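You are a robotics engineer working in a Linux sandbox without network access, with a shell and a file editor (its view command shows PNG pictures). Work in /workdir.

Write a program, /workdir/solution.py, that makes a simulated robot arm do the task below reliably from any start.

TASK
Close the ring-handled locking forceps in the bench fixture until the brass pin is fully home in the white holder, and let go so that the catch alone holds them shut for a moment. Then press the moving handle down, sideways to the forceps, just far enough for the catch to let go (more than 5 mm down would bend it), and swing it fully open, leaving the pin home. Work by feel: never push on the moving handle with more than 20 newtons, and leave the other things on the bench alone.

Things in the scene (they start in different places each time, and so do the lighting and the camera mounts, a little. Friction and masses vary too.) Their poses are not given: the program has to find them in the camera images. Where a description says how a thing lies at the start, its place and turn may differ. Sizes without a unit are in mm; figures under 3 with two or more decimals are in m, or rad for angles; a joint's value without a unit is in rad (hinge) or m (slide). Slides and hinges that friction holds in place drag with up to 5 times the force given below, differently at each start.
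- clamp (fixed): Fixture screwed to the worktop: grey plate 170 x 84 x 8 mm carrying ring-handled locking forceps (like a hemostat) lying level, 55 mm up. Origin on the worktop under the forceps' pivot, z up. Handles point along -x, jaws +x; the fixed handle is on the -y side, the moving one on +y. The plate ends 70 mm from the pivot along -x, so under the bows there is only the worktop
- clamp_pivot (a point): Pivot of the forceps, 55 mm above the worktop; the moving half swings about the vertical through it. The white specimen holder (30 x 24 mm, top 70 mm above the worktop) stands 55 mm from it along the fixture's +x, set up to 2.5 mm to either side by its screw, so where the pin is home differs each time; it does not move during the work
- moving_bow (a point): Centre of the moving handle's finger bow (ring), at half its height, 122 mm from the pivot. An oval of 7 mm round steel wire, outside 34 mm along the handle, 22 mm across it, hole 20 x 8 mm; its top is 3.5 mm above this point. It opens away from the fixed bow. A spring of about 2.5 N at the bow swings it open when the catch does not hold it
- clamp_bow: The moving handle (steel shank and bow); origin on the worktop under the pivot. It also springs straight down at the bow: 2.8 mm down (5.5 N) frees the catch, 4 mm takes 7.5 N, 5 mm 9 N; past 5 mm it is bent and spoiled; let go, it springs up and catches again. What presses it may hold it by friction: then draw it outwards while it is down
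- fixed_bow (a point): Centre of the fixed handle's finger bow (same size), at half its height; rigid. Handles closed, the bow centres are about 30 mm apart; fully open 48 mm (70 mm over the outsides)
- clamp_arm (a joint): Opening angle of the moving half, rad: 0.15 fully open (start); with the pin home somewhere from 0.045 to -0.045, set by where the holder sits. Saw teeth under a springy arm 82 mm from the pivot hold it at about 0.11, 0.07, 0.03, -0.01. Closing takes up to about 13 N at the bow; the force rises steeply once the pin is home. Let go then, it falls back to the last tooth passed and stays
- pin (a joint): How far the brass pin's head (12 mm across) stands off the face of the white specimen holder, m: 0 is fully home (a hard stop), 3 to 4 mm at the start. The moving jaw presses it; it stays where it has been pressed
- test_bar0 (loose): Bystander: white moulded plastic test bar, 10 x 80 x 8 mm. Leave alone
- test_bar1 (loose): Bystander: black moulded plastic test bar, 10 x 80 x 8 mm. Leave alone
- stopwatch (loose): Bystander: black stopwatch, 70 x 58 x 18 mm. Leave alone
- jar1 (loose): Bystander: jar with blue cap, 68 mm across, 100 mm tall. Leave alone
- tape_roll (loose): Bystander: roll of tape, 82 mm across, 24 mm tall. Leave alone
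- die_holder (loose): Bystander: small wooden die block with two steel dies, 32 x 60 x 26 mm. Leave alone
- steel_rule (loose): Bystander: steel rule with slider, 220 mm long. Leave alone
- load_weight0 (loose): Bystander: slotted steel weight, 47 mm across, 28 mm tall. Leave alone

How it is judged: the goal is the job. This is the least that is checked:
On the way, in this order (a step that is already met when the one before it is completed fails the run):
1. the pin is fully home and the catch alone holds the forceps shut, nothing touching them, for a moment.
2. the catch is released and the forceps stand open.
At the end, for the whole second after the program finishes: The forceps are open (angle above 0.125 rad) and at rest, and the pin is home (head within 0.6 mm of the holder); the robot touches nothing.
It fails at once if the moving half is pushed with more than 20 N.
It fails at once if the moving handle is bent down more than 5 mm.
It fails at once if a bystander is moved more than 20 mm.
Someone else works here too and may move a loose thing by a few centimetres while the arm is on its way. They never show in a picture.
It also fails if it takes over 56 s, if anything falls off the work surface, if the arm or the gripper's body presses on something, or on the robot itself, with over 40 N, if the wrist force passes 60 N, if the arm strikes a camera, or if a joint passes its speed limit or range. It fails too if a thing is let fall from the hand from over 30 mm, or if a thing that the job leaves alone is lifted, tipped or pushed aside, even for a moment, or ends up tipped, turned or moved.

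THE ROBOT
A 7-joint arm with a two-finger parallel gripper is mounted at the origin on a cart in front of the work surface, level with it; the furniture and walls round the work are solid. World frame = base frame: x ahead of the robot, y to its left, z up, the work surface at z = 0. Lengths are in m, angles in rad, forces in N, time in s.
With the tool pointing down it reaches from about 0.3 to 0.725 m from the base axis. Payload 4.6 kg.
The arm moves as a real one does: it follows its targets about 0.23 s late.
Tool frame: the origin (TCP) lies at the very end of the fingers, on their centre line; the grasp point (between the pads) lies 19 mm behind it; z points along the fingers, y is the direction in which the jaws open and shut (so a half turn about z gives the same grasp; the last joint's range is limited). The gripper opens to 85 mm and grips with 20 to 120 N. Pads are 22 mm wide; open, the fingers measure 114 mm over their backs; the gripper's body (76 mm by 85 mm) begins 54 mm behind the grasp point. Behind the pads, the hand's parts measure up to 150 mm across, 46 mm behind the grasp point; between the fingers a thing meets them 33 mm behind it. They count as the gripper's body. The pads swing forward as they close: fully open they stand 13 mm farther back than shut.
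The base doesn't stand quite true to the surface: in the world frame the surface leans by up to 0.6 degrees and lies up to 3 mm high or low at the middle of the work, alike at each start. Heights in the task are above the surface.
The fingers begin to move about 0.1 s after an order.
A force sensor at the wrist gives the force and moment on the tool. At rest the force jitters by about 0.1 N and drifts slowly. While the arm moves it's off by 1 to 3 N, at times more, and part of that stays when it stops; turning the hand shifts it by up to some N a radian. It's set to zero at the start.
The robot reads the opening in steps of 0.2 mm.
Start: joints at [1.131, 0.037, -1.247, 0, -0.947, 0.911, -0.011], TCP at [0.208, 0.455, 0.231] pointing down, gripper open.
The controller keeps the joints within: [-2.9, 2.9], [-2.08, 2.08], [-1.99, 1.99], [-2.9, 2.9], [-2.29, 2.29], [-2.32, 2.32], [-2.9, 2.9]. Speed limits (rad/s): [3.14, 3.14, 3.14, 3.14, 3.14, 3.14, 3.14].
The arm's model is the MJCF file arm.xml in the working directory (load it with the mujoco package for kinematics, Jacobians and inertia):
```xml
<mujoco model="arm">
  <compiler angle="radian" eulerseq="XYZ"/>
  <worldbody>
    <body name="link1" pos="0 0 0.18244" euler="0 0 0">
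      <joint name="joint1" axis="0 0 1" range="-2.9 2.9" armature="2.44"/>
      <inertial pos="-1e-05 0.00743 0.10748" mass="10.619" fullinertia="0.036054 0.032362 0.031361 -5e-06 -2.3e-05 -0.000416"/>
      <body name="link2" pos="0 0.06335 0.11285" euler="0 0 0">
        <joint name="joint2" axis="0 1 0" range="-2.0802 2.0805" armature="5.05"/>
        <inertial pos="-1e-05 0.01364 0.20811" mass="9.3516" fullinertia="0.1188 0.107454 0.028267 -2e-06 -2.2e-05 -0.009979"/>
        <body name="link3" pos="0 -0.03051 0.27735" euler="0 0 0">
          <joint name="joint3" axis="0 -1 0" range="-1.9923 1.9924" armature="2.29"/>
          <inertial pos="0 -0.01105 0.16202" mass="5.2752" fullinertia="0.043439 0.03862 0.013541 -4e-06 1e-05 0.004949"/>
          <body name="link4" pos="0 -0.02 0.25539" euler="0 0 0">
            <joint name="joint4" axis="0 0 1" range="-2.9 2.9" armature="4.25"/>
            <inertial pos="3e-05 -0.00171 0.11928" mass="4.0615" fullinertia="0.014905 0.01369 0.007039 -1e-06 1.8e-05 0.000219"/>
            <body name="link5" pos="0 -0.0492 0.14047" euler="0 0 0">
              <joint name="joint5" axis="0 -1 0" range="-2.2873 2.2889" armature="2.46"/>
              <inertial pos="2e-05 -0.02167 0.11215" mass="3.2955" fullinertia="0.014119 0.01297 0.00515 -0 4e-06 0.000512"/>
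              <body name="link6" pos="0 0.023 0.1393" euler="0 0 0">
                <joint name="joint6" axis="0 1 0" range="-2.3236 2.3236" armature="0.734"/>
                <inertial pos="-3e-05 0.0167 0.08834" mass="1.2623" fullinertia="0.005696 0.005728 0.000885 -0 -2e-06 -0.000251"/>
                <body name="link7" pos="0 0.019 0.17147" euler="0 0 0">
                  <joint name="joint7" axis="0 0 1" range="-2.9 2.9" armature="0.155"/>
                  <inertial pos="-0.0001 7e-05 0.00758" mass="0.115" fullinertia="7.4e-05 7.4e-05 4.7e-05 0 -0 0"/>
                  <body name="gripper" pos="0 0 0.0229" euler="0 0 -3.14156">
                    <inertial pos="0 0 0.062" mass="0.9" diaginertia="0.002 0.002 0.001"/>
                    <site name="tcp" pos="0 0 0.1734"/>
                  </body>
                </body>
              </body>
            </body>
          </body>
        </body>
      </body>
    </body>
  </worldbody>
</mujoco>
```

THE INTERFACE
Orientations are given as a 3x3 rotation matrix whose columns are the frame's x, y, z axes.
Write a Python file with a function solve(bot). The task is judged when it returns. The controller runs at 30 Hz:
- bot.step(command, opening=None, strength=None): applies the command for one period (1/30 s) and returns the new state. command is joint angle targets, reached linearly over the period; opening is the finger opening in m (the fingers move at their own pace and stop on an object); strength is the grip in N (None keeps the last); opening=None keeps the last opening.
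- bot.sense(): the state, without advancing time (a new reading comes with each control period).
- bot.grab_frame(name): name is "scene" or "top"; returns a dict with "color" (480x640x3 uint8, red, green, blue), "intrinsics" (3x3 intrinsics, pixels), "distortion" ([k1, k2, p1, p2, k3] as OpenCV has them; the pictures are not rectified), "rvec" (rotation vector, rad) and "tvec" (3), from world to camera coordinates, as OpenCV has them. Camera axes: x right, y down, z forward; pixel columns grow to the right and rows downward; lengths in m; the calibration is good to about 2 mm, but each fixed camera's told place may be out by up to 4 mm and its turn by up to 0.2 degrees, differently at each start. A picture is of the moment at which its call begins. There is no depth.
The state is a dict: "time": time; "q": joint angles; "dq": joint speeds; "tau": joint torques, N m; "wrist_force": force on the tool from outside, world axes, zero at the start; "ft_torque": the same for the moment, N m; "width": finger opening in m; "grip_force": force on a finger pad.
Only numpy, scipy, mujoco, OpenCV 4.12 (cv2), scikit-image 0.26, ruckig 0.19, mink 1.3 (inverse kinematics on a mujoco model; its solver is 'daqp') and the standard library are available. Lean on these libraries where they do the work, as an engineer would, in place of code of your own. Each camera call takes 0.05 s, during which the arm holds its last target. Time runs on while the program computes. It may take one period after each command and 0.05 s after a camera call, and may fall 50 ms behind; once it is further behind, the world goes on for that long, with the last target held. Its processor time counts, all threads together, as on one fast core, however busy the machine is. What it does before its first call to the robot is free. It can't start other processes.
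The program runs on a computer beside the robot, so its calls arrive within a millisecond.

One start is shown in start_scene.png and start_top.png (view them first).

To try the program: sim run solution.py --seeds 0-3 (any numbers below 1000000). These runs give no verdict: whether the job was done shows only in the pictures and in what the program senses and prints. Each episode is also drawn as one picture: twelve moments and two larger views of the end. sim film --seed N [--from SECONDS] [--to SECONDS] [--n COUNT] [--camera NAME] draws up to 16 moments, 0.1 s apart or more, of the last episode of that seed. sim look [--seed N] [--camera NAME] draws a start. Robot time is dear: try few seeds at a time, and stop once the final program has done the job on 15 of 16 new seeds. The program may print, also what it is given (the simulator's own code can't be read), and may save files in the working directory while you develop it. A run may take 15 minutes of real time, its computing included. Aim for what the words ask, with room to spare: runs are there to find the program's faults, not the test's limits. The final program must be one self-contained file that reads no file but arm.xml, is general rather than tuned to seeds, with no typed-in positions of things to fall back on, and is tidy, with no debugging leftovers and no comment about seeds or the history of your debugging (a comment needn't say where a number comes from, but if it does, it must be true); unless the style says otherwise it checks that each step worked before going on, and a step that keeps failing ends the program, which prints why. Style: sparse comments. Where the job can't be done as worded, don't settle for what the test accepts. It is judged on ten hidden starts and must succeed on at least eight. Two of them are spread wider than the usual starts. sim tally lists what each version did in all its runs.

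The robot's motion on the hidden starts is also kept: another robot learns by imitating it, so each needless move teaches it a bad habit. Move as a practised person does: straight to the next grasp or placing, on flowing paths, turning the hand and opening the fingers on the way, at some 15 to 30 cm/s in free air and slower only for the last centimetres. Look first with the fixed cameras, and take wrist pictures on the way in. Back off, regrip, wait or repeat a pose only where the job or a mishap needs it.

View /workdir/start_scene.png

View /workdir/start_top.png

```bash
cd /workdir; ls -la; sim --help; sim run --help; sim look --help; sim film --help; nproc
```

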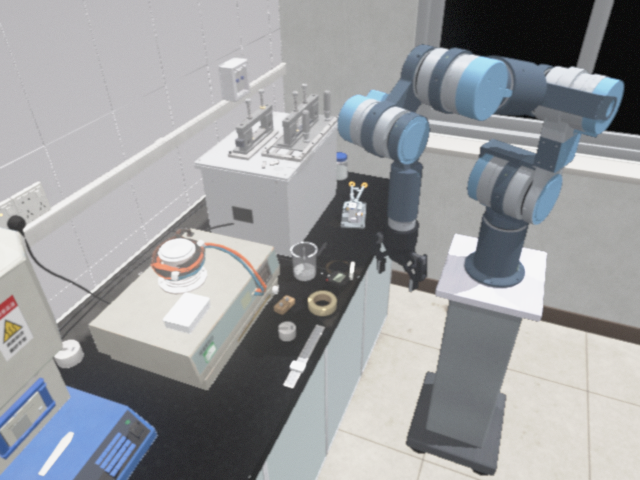

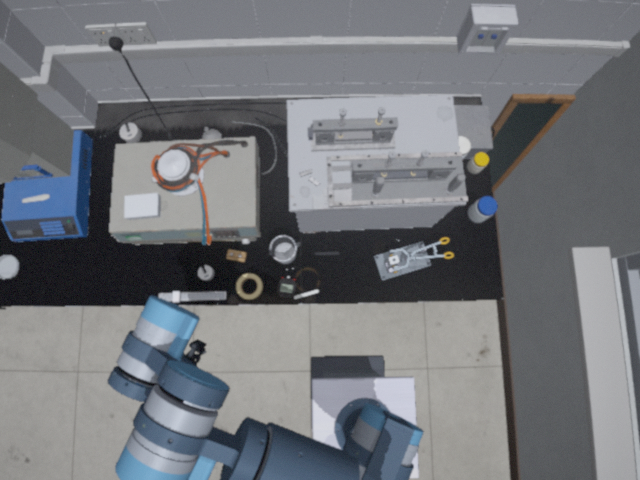

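```text
total 884
drwxr-xr-x  3 agent agent   4096 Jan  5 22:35 .
drwxr-xr-x 23 root  root    4096 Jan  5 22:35 ..
-rw-r--r--  1 agent agent   2422 Jan  1  1970 arm.xml
drwxr-xr-x  2 agent agent   4096 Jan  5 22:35 pics
-rw-r--r--  1 agent agent 434672 Jan  1  1970 start_scene.png
-rw-r--r--  1 agent agent 448862 Jan  1  1970 start_top.png
usage: sim [-h] {run,look,film,tally} ...

positional arguments:
  {run,look,film,tally}

options:
  -h, --help            show this help message and exit
usage: sim run [-h] [--seeds SEEDS] [--film] program

positional arguments:
  program

options:
  -h, --help     show this help message and exit
  --seeds SEEDS
  --film
usage: sim look [-h] [--seed SEED] [--camera CAMERA]

options:
  -h, --help       show this help message and exit
  --seed SEED
  --camera CAMERA
usage: sim film [-h] [--seed SEED] [--from START] [--to STOP] [--n N]
                [--camera CAMERA]

options:
  -h, --help       show this help message and exit
  --seed SEED
  --from START
  --to STOP
  --n N
  --camera CAMERA
4
```

```bash
cd /workdir; mkdir -p data; cat > cap.py <<'E'
import numpy as np, pickle, os, time
def solve(bot):
    fr={n:[bot.grab_frame(n) for _ in range(3)] for n in ("top","scene")}
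    s=bot.sense()
    tag="%08x"%(hash(fr["top"][0]["tvec"].tobytes() if hasattr(fr["top"][0]["tvec"],"tobytes") else str(fr["top"][0]["tvec"]))&0xffffffff)
    pickle.dump((fr,s),open(f"data/{tag}.pkl","wb"))
    print("TAG",tag)
    for n in fr: print({k:np.round(v,4).tolist() for k,v in fr[n][0].items() if k!="color"})
E
time sim run cap.py --seeds 0-3; sim look --seed 5; sim look --seed 5 --camera top; ls pics data
```

```text
seed 0: ran (1.6 s)
  peaks (forces smoothed over 0.04 s; joint_speed as a share of its limit): {'wrist_N': 0.06, 'joint_speed': 0.0}
  printed:
    TAG 26574400
    {'intrinsics': [[423.408, 0.0, 319.8912], [0.0, 423.408, 237.5601], [0.0, 0.0, 1.0]], 'distortion': [-0.0718, 0.0, 0.0, 0.0, 0.0], 'rvec': [2.1143, -2.1197, 0.2218], 'tvec': [0.1422, 0.5822, 1.2596]}
    {'intrinsics': [[496.5655, 0.0, 315.0273], [0.0, 496.5655, 240.417], [0.0, 0.0, 1.0]], 'distortion': [-0.001, 0.0, 0.0, 0.0, 0.0], 'rvec': [0.5217, -2.5657, 1.3356], 'tvec': [0.5482, 0.1065, 1.5364]}
seed 1: ran (1.6 s)
  peaks (forces smoothed over 0.04 s; joint_speed as a share of its limit): {'wrist_N': 0.06, 'joint_speed': 0.0}
  printed:
    TAG cd966263
    {'intrinsics': [[423.408, 0.0, 319.8912], [0.0, 423.408, 237.5601], [0.0, 0.0, 1.0]], 'distortion': [-0.0718, 0.0, 0.0, 0.0, 0.0], 'rvec': [2.1131, -2.1521, 0.2022], 'tvec': [0.1311, 0.5507, 1.2711]}
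    {'intrinsics': [[496.5655, 0.0, 315.0273], [0.0, 496.5655, 240.417], [0.0, 0.0, 1.0]], 'distortion': [-0.001, 0.0, 0.0, 0.0, 0.0], 'rvec': [0.5808, -2.5549, 1.3296], 'tvec': [0.5968, 0.1182, 1.5358]}
seed 2: ran (1.6 s)
  peaks (forces smoothed over 0.04 s; joint_speed as a share of its limit): {'wrist_N': 0.06, 'joint_speed': 0.0}
  printed:
    TAG e18eff33
    {'intrinsics': [[423.408, 0.0, 319.8912], [0.0, 423.408, 237.5601], [0.0, 0.0, 1.0]], 'distortion': [-0.0718, 0.0, 0.0, 0.0, 0.0], 'rvec': [2.0865, -2.1478, 0.2082], 'tvec': [0.1444, 0.5626, 1.2885]}
    {'intrinsics': [[496.5655, 0.0, 315.0273], [0.0, 496.5655, 240.417], [0.0, 0.0, 1.0]], 'distortion': [-0.001, 0.0, 0.0, 0.0, 0.0], 'rvec': [0.5797, -2.5625, 1.3336], 'tvec': [0.5584, 0.1276, 1.5362]}
seed 3: ran (1.6 s)
  peaks (forces smoothed over 0.04 s; joint_speed as a share of its limit): {'wrist_N': 0.06, 'joint_speed': 0.0}
  printed:
    TAG b1ee9bcb
    {'intrinsics': [[423.408, 0.0, 319.8912], [0.0, 423.408, 237.5601], [0.0, 0.0, 1.0]], 'distortion': [-0.0718, 0.0, 0.0, 0.0, 0.0], 'rvec': [2.1103, -2.137, 0.1966], 'tvec': [0.1367, 0.5643, 1.2873]}
    {'intrinsics': [[496.5655, 0.0, 315.0273], [0.0, 496.5655, 240.417], [0.0, 0.0, 1.0]], 'distortion': [-0.001, 0.0, 0.0, 0.0, 0.0], 'rvec': [0.6052, -2.5602, 1.344], 'tvec': [0.5688, 0.144, 1.5433]}
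4 run
picture: /workdir/pics/look_1.png
picture: /workdir/pics/look_2.png
data:
26574400.pkl
b1ee9bcb.pkl
cd966263.pkl
e18eff33.pkl

pics:
look_1.png
look_2.png

real	0m6.385s
user	0m0.011s
sys	0m0.008s
```

```bash
cd /workdir; sim run cap.py --seeds 4-15 | grep -E "^seed|TAG" > tags.txt; python3 - <<'E'
import os,re
t=["26574400","cd966263","e18eff33","b1ee9bcb"]+re.findall(r"TAG (\w+)",open("tags.txt").read())
for i,x in enumerate(t): os.rename(f"data/{x}.pkl",f"data/s{i}.pkl")
E
cat > crop.py <<'E'
import pickle,cv2,numpy as np
for cam,(x0,y0,w,h) in dict(top=(330,200,180,120),scene=(300,155,120,90)).items():
    T=[]
    for i in range(16):
        fr,s=pickle.load(open(f"data/s{i}.pkl","rb"))
        im=fr[cam][0]["color"][y0:y0+h,x0:x0+w,::-1]
        T.append(cv2.resize(im,(450,450*h//w),interpolation=cv2.INTER_CUBIC))
    cv2.imwrite(f"pics/{cam}_all.png",np.vstack([np.hstack(T[i:i+4]) for i in range(0,16,4)]))
E
python3 crop.py
```

View /workdir/pics/top_all.png

View /workdir/pics/scene_all.png

View /workdir/pics/look_1.png

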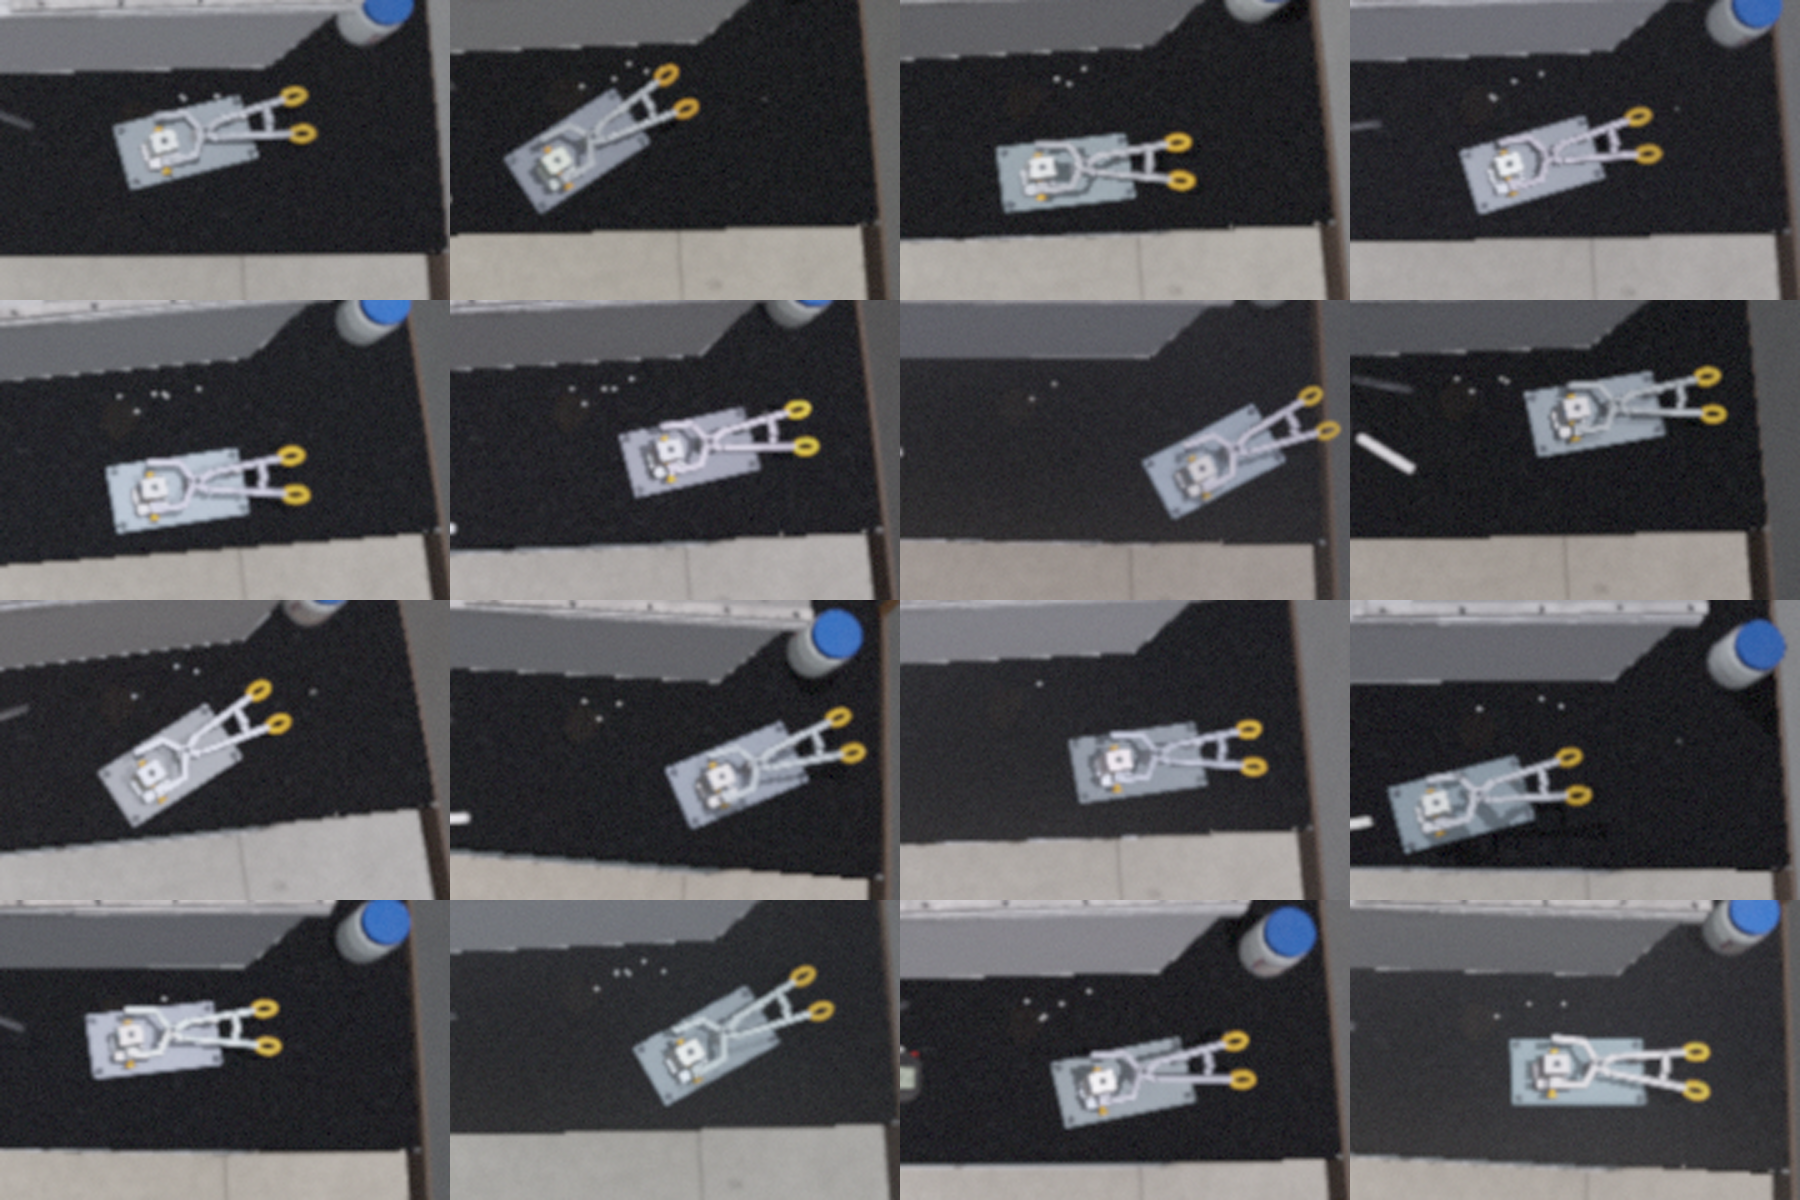

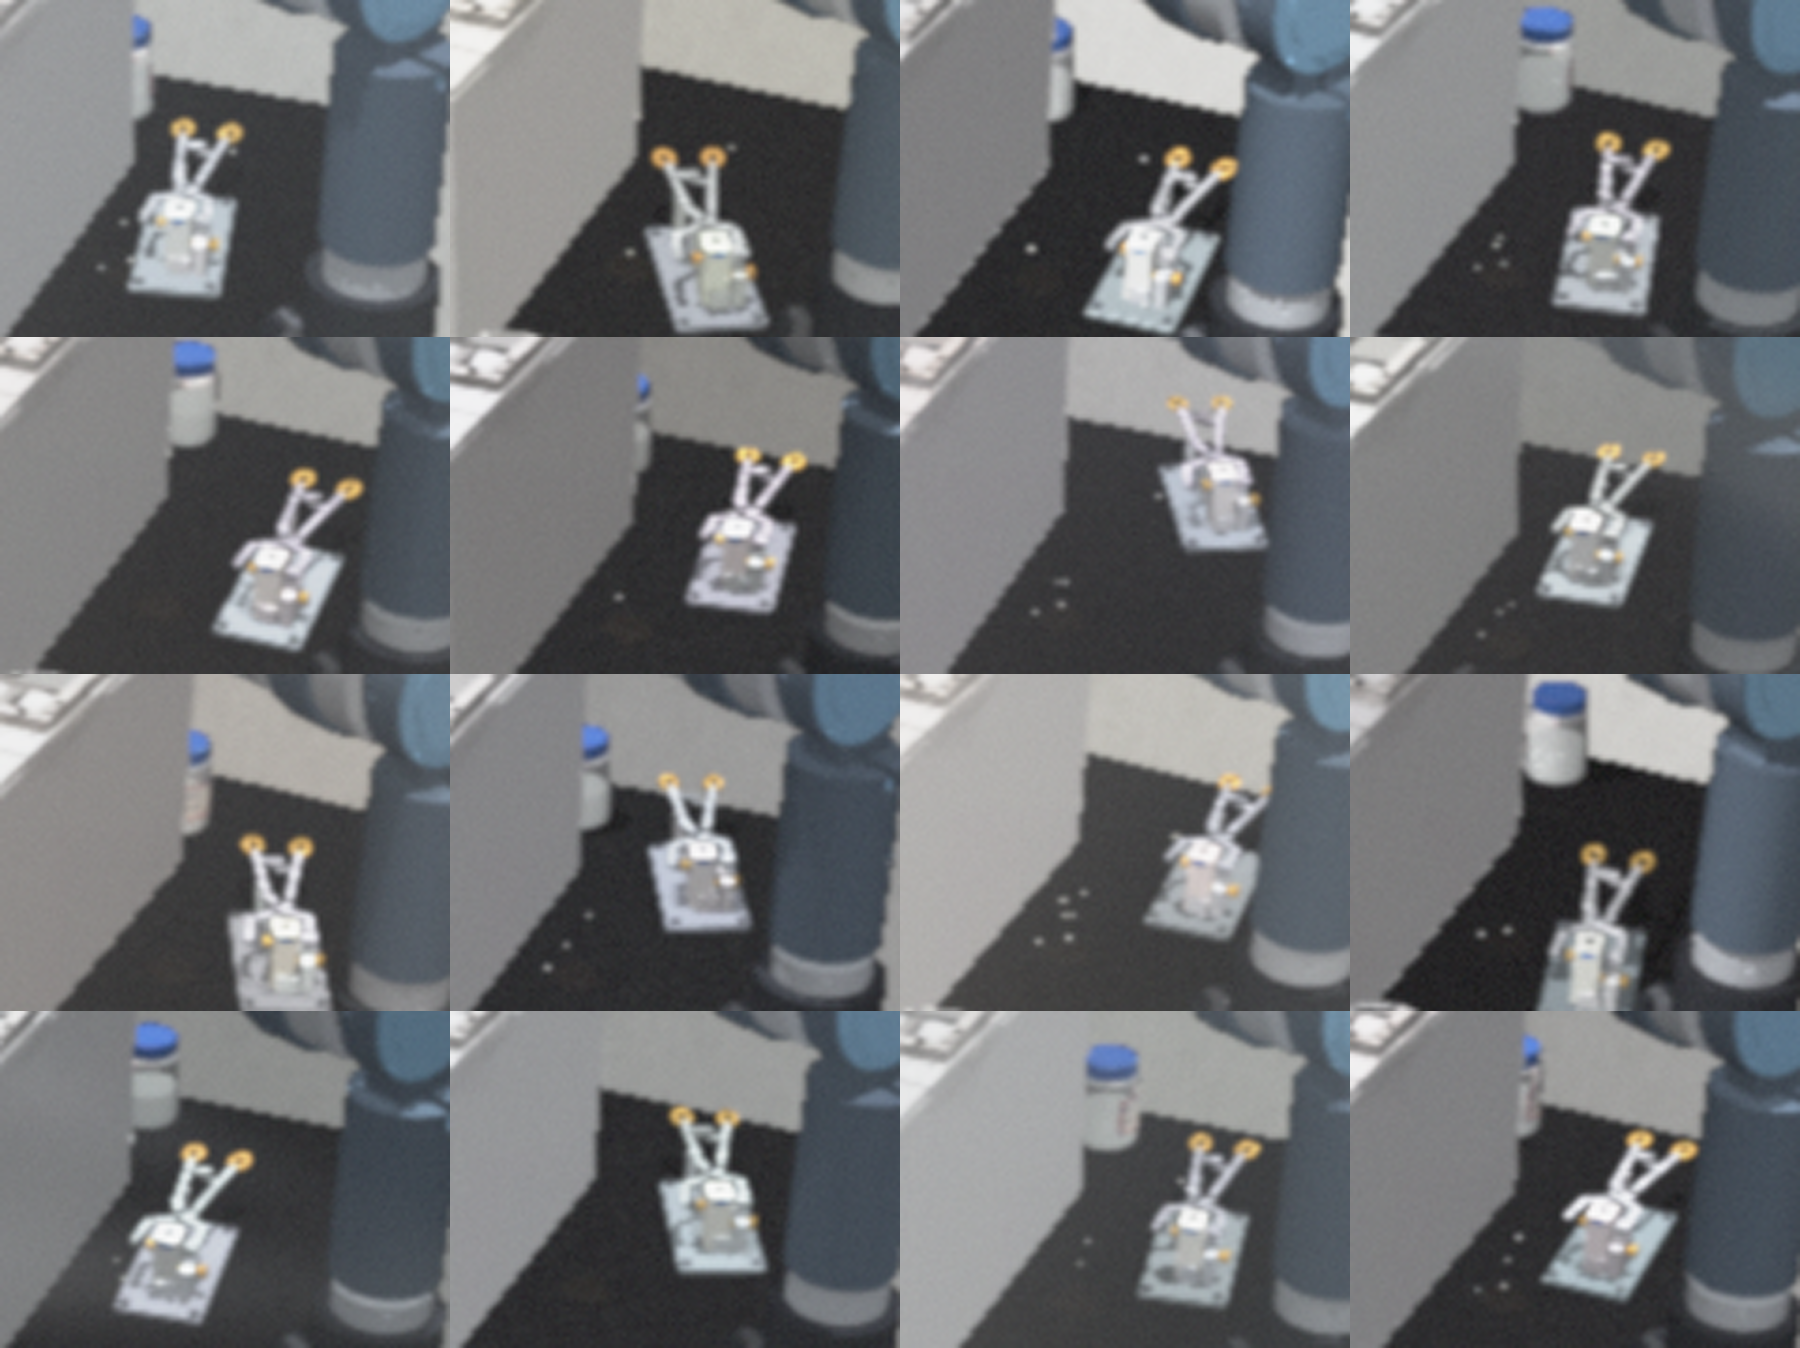

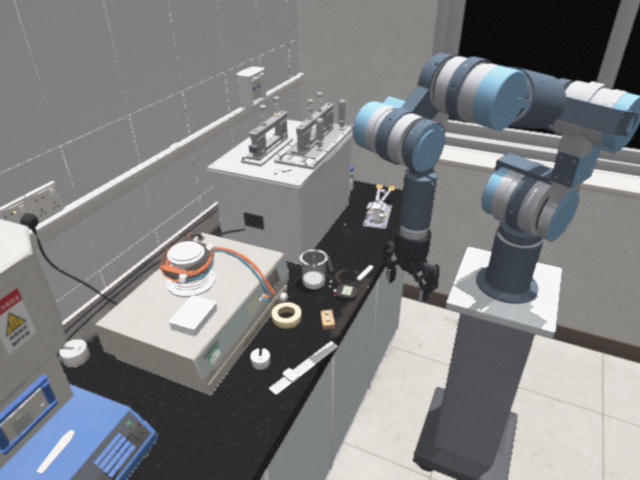

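```bash
cd /workdir; cat > vis.py <<'E'
import itertools
import cv2, numpy as np
from scipy import ndimage, optimize

BOW_Z = 0.055
BOW_RADIUS = 0.122
BOW_BEARING = np.arcsin(0.015 / BOW_RADIUS)
OPEN = 0.15

class Failure(Exception):
    pass

class Forceps:
    """Pose of the fixture. A handle's bearing is its angle from the fixture's -x towards +y."""

    def __init__(self, x, y, yaw):
        self.pivot = np.array([x, y, BOW_Z])
        self.yaw = yaw

    def axes(self, bearing):
        """Rows: along the handle towards the bow, opening direction, up."""
        c, s = np.cos(self.yaw - bearing), np.sin(self.yaw - bearing)
        return np.array([[-c, -s, 0], [-s, c, 0], [0, 0, 1]])

    def point(self, bearing, along=BOW_RADIUS, out=0.0, up=0.0):
        return self.pivot + np.stack(np.broadcast_arrays(along, out, up), -1) @ self.axes(bearing)

    def ring(self, bearing):
        t = np.linspace(0, 2 * np.pi, 24, endpoint=False)
        return self.point(bearing, BOW_RADIUS + 0.0135 * np.cos(t), 0.0075 * np.sin(t))

class Picture:
    def __init__(self, frame):
        self.K, self.dist, self.rvec, self.tvec = (
            np.asarray(frame[k], float) for k in ("intrinsics", "distortion", "rvec", "tvec"))
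        self.rgb=rgb = np.asarray(frame["color"], np.float32)
        self.gold = np.minimum(rgb[..., 0], 1.3 * rgb[..., 1]) - rgb[..., 2]
        self.bright = rgb[..., 0]

    def project(self, points):
        return cv2.projectPoints(points.reshape(-1, 3), self.rvec, self.tvec, self.K, self.dist)[0][:, 0]

    def sample(self, layer, points):
        return ndimage.map_coordinates(layer, self.project(points).T[::-1], order=1)

    def on_plane(self, pixels, z):
        R = cv2.Rodrigues(self.rvec)[0]
        eye = -R.T @ self.tvec
        xy = cv2.undistortPoints(np.reshape(pixels, (-1, 1, 2)).astype(float), self.K, self.dist)[:, 0]
        rays = np.c_[xy, np.ones(len(xy))] @ R
        return eye + rays * (z - eye[2]) / rays[:, 2:]
E
cat > t1.py <<'E'
from vis import *
import pickle,mujoco
T=[]
for i in range(16):
    fr,s=pickle.load(open(f"data/s{i}.pkl","rb"))
    p=Picture(fr["top"][0])
    n,lab,st,c=cv2.connectedComponentsWithStats((p.gold>55).astype(np.uint8))
    k=[j for j in range(1,n) if 20<st[j,4]<120 and c[j,0]>380 and 200<c[j,1]<300]
    P=p.on_plane(c[k],BOW_Z); P=P[np.argsort(-P[:,0])]
    d=P[1]-P[0]; yaw=np.arctan2(d[1],d[0])-np.pi/2+OPEN/2
    f=Forceps(0,0,yaw); f.pivot+=P[0]-f.point(-BOW_BEARING)
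    print(i,st[k,4],P[:,:2].round(4).tolist(),np.linalg.norm(d).round(4),np.degrees(yaw).round(1),p.gold[lab==k[0]].max())
    X,Y=np.meshgrid(np.arange(-.12,.16,.0004),np.arange(-.07,.07,.0004))
    uv=p.project(f.point(0,X,Y)).reshape(*X.shape,2).astype(np.float32)
    T.append(cv2.remap(p.rgb,uv,None,cv2.INTER_CUBIC))
    if i==0:
        print("eye",[-cv2.Rodrigues(Picture(fr[c][0]).rvec)[0].T@Picture(fr[c][0]).tvec for c in fr])
        print("box",p.on_plane([[340,228],[437,227]],0))
im=np.mean(T,0).clip(0,255).astype(np.uint8)[...,::-1].copy()
im=cv2.resize(im,None,fx=2,fy=2)
for x in range(-12,16):
  for y in range(-7,7): cv2.circle(im,(int((x+12)*50),int((y+7)*50)),3 if x*y==0 else 1,(0,0,255),-1)
cv2.imwrite("pics/mean.png",im)
m=mujoco.MjModel.from_xml_path("arm.xml");d=mujoco.MjData(m);d.qpos[:]=s["q"];mujoco.mj_forward(m,d);print(d.site_xpos,d.site_xmat.reshape(3,3).round(3),d.xpos.round(3),s)
E
python3 t1.py
```

View /workdir/pics/mean.png

```text
0 [69 68] [[0.5815, -0.2609], [0.5332, -0.2689]] 0.049 -256.3 119.0
eye [array([0.31649855, 0.14841574, 1.3503968 ]), array([0.01073276, 1.31351727, 0.97312338])]
box [[ 0.626473    0.07442073  0.        ]
 [ 0.62943837 -0.24585332  0.        ]]
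1 [67 66] [[0.5728, -0.1814], [0.5299, -0.2036]] 0.0483 -238.4 127.0
2 [75 79] [[0.4946, -0.2533], [0.4457, -0.2535]] 0.0489 -265.4 139.0
3 [64 63] [[0.5328, -0.2669], [0.4844, -0.2762]] 0.0493 -254.9 120.0
4 [72 74] [[0.484, -0.2666], [0.4349, -0.2662]] 0.049 93.8 140.0
5 [68 71] [[0.5395, -0.3521], [0.4913, -0.3569]] 0.0485 -260.1 136.0
6 [55 50] [[0.5738, -0.4413], [0.5285, -0.4604]] 0.0492 -242.9 115.0
7 [68 65] [[0.5808, -0.3792], [0.5316, -0.3832]] 0.0493 -261.0 125.0
8 [68 70] [[0.5484, -0.2412], [0.5035, -0.2598]] 0.0487 -243.1 142.0
9 [62 65] [[0.5882, -0.3885], [0.5425, -0.4063]] 0.0491 -244.5 132.0
10 [65 70] [[0.5122, -0.3711], [0.463, -0.373]] 0.0492 -263.6 135.0
11 [62 68] [[0.5121, -0.1731], [0.4644, -0.1826]] 0.0486 -254.4 128.0
12 [65 68] [[0.5614, -0.2511], [0.5126, -0.2529]] 0.0489 -263.5 126.0
13 [66 66] [[0.5714, -0.3415], [0.5264, -0.3602]] 0.0487 -243.0 116.0
14 [74 73] [[0.5272, -0.317], [0.4785, -0.3226]] 0.049 -259.2 134.0
15 [68 70] [[0.5241, -0.3292], [0.4761, -0.328]] 0.048 92.9 133.0
[[0.20781639 0.454632   0.23111182]] [[ 0.416  0.909 -0.   ]
 [ 0.909 -0.416 -0.   ]
 [-0.    -0.    -1.   ]] [[ 0.     0.     0.   ]
 [ 0.     0.     0.182]
 [-0.057  0.027  0.295]
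 [-0.025  0.023  0.572]
 [ 0.097  0.236  0.645]
 [ 0.199  0.337  0.684]
 [ 0.225  0.447  0.599]
 [ 0.208  0.455  0.427]
 [ 0.208  0.455  0.405]] {'time': 0.3, 'q': array([ 1.13070098e+00,  3.70138627e-02, -1.24722074e+00,  6.68687070e-05,
       -9.47041066e-01,  9.10698222e-01, -1.12991602e-02]), 'dq': array([-4.81874741e-04, -2.80168398e-05,  4.13226389e-04,  1.17502686e-04,
       -2.24322722e-04,  1.02728355e-04, -2.23669653e-04]), 'tau': array([-1.10506793e-01, -5.52606082e+01,  4.82911213e+01, -2.46314732e+00,
        7.24082578e+00, -2.67945117e-02,  6.97796786e-04]), 'wrist_force': array([-0.01360516, -0.23370005, -0.06935744]), 'ft_torque': array([ 0.00099685, -0.00244835, -0.00273317]), 'grip_force': 0.0, 'width': 0.08547}
```

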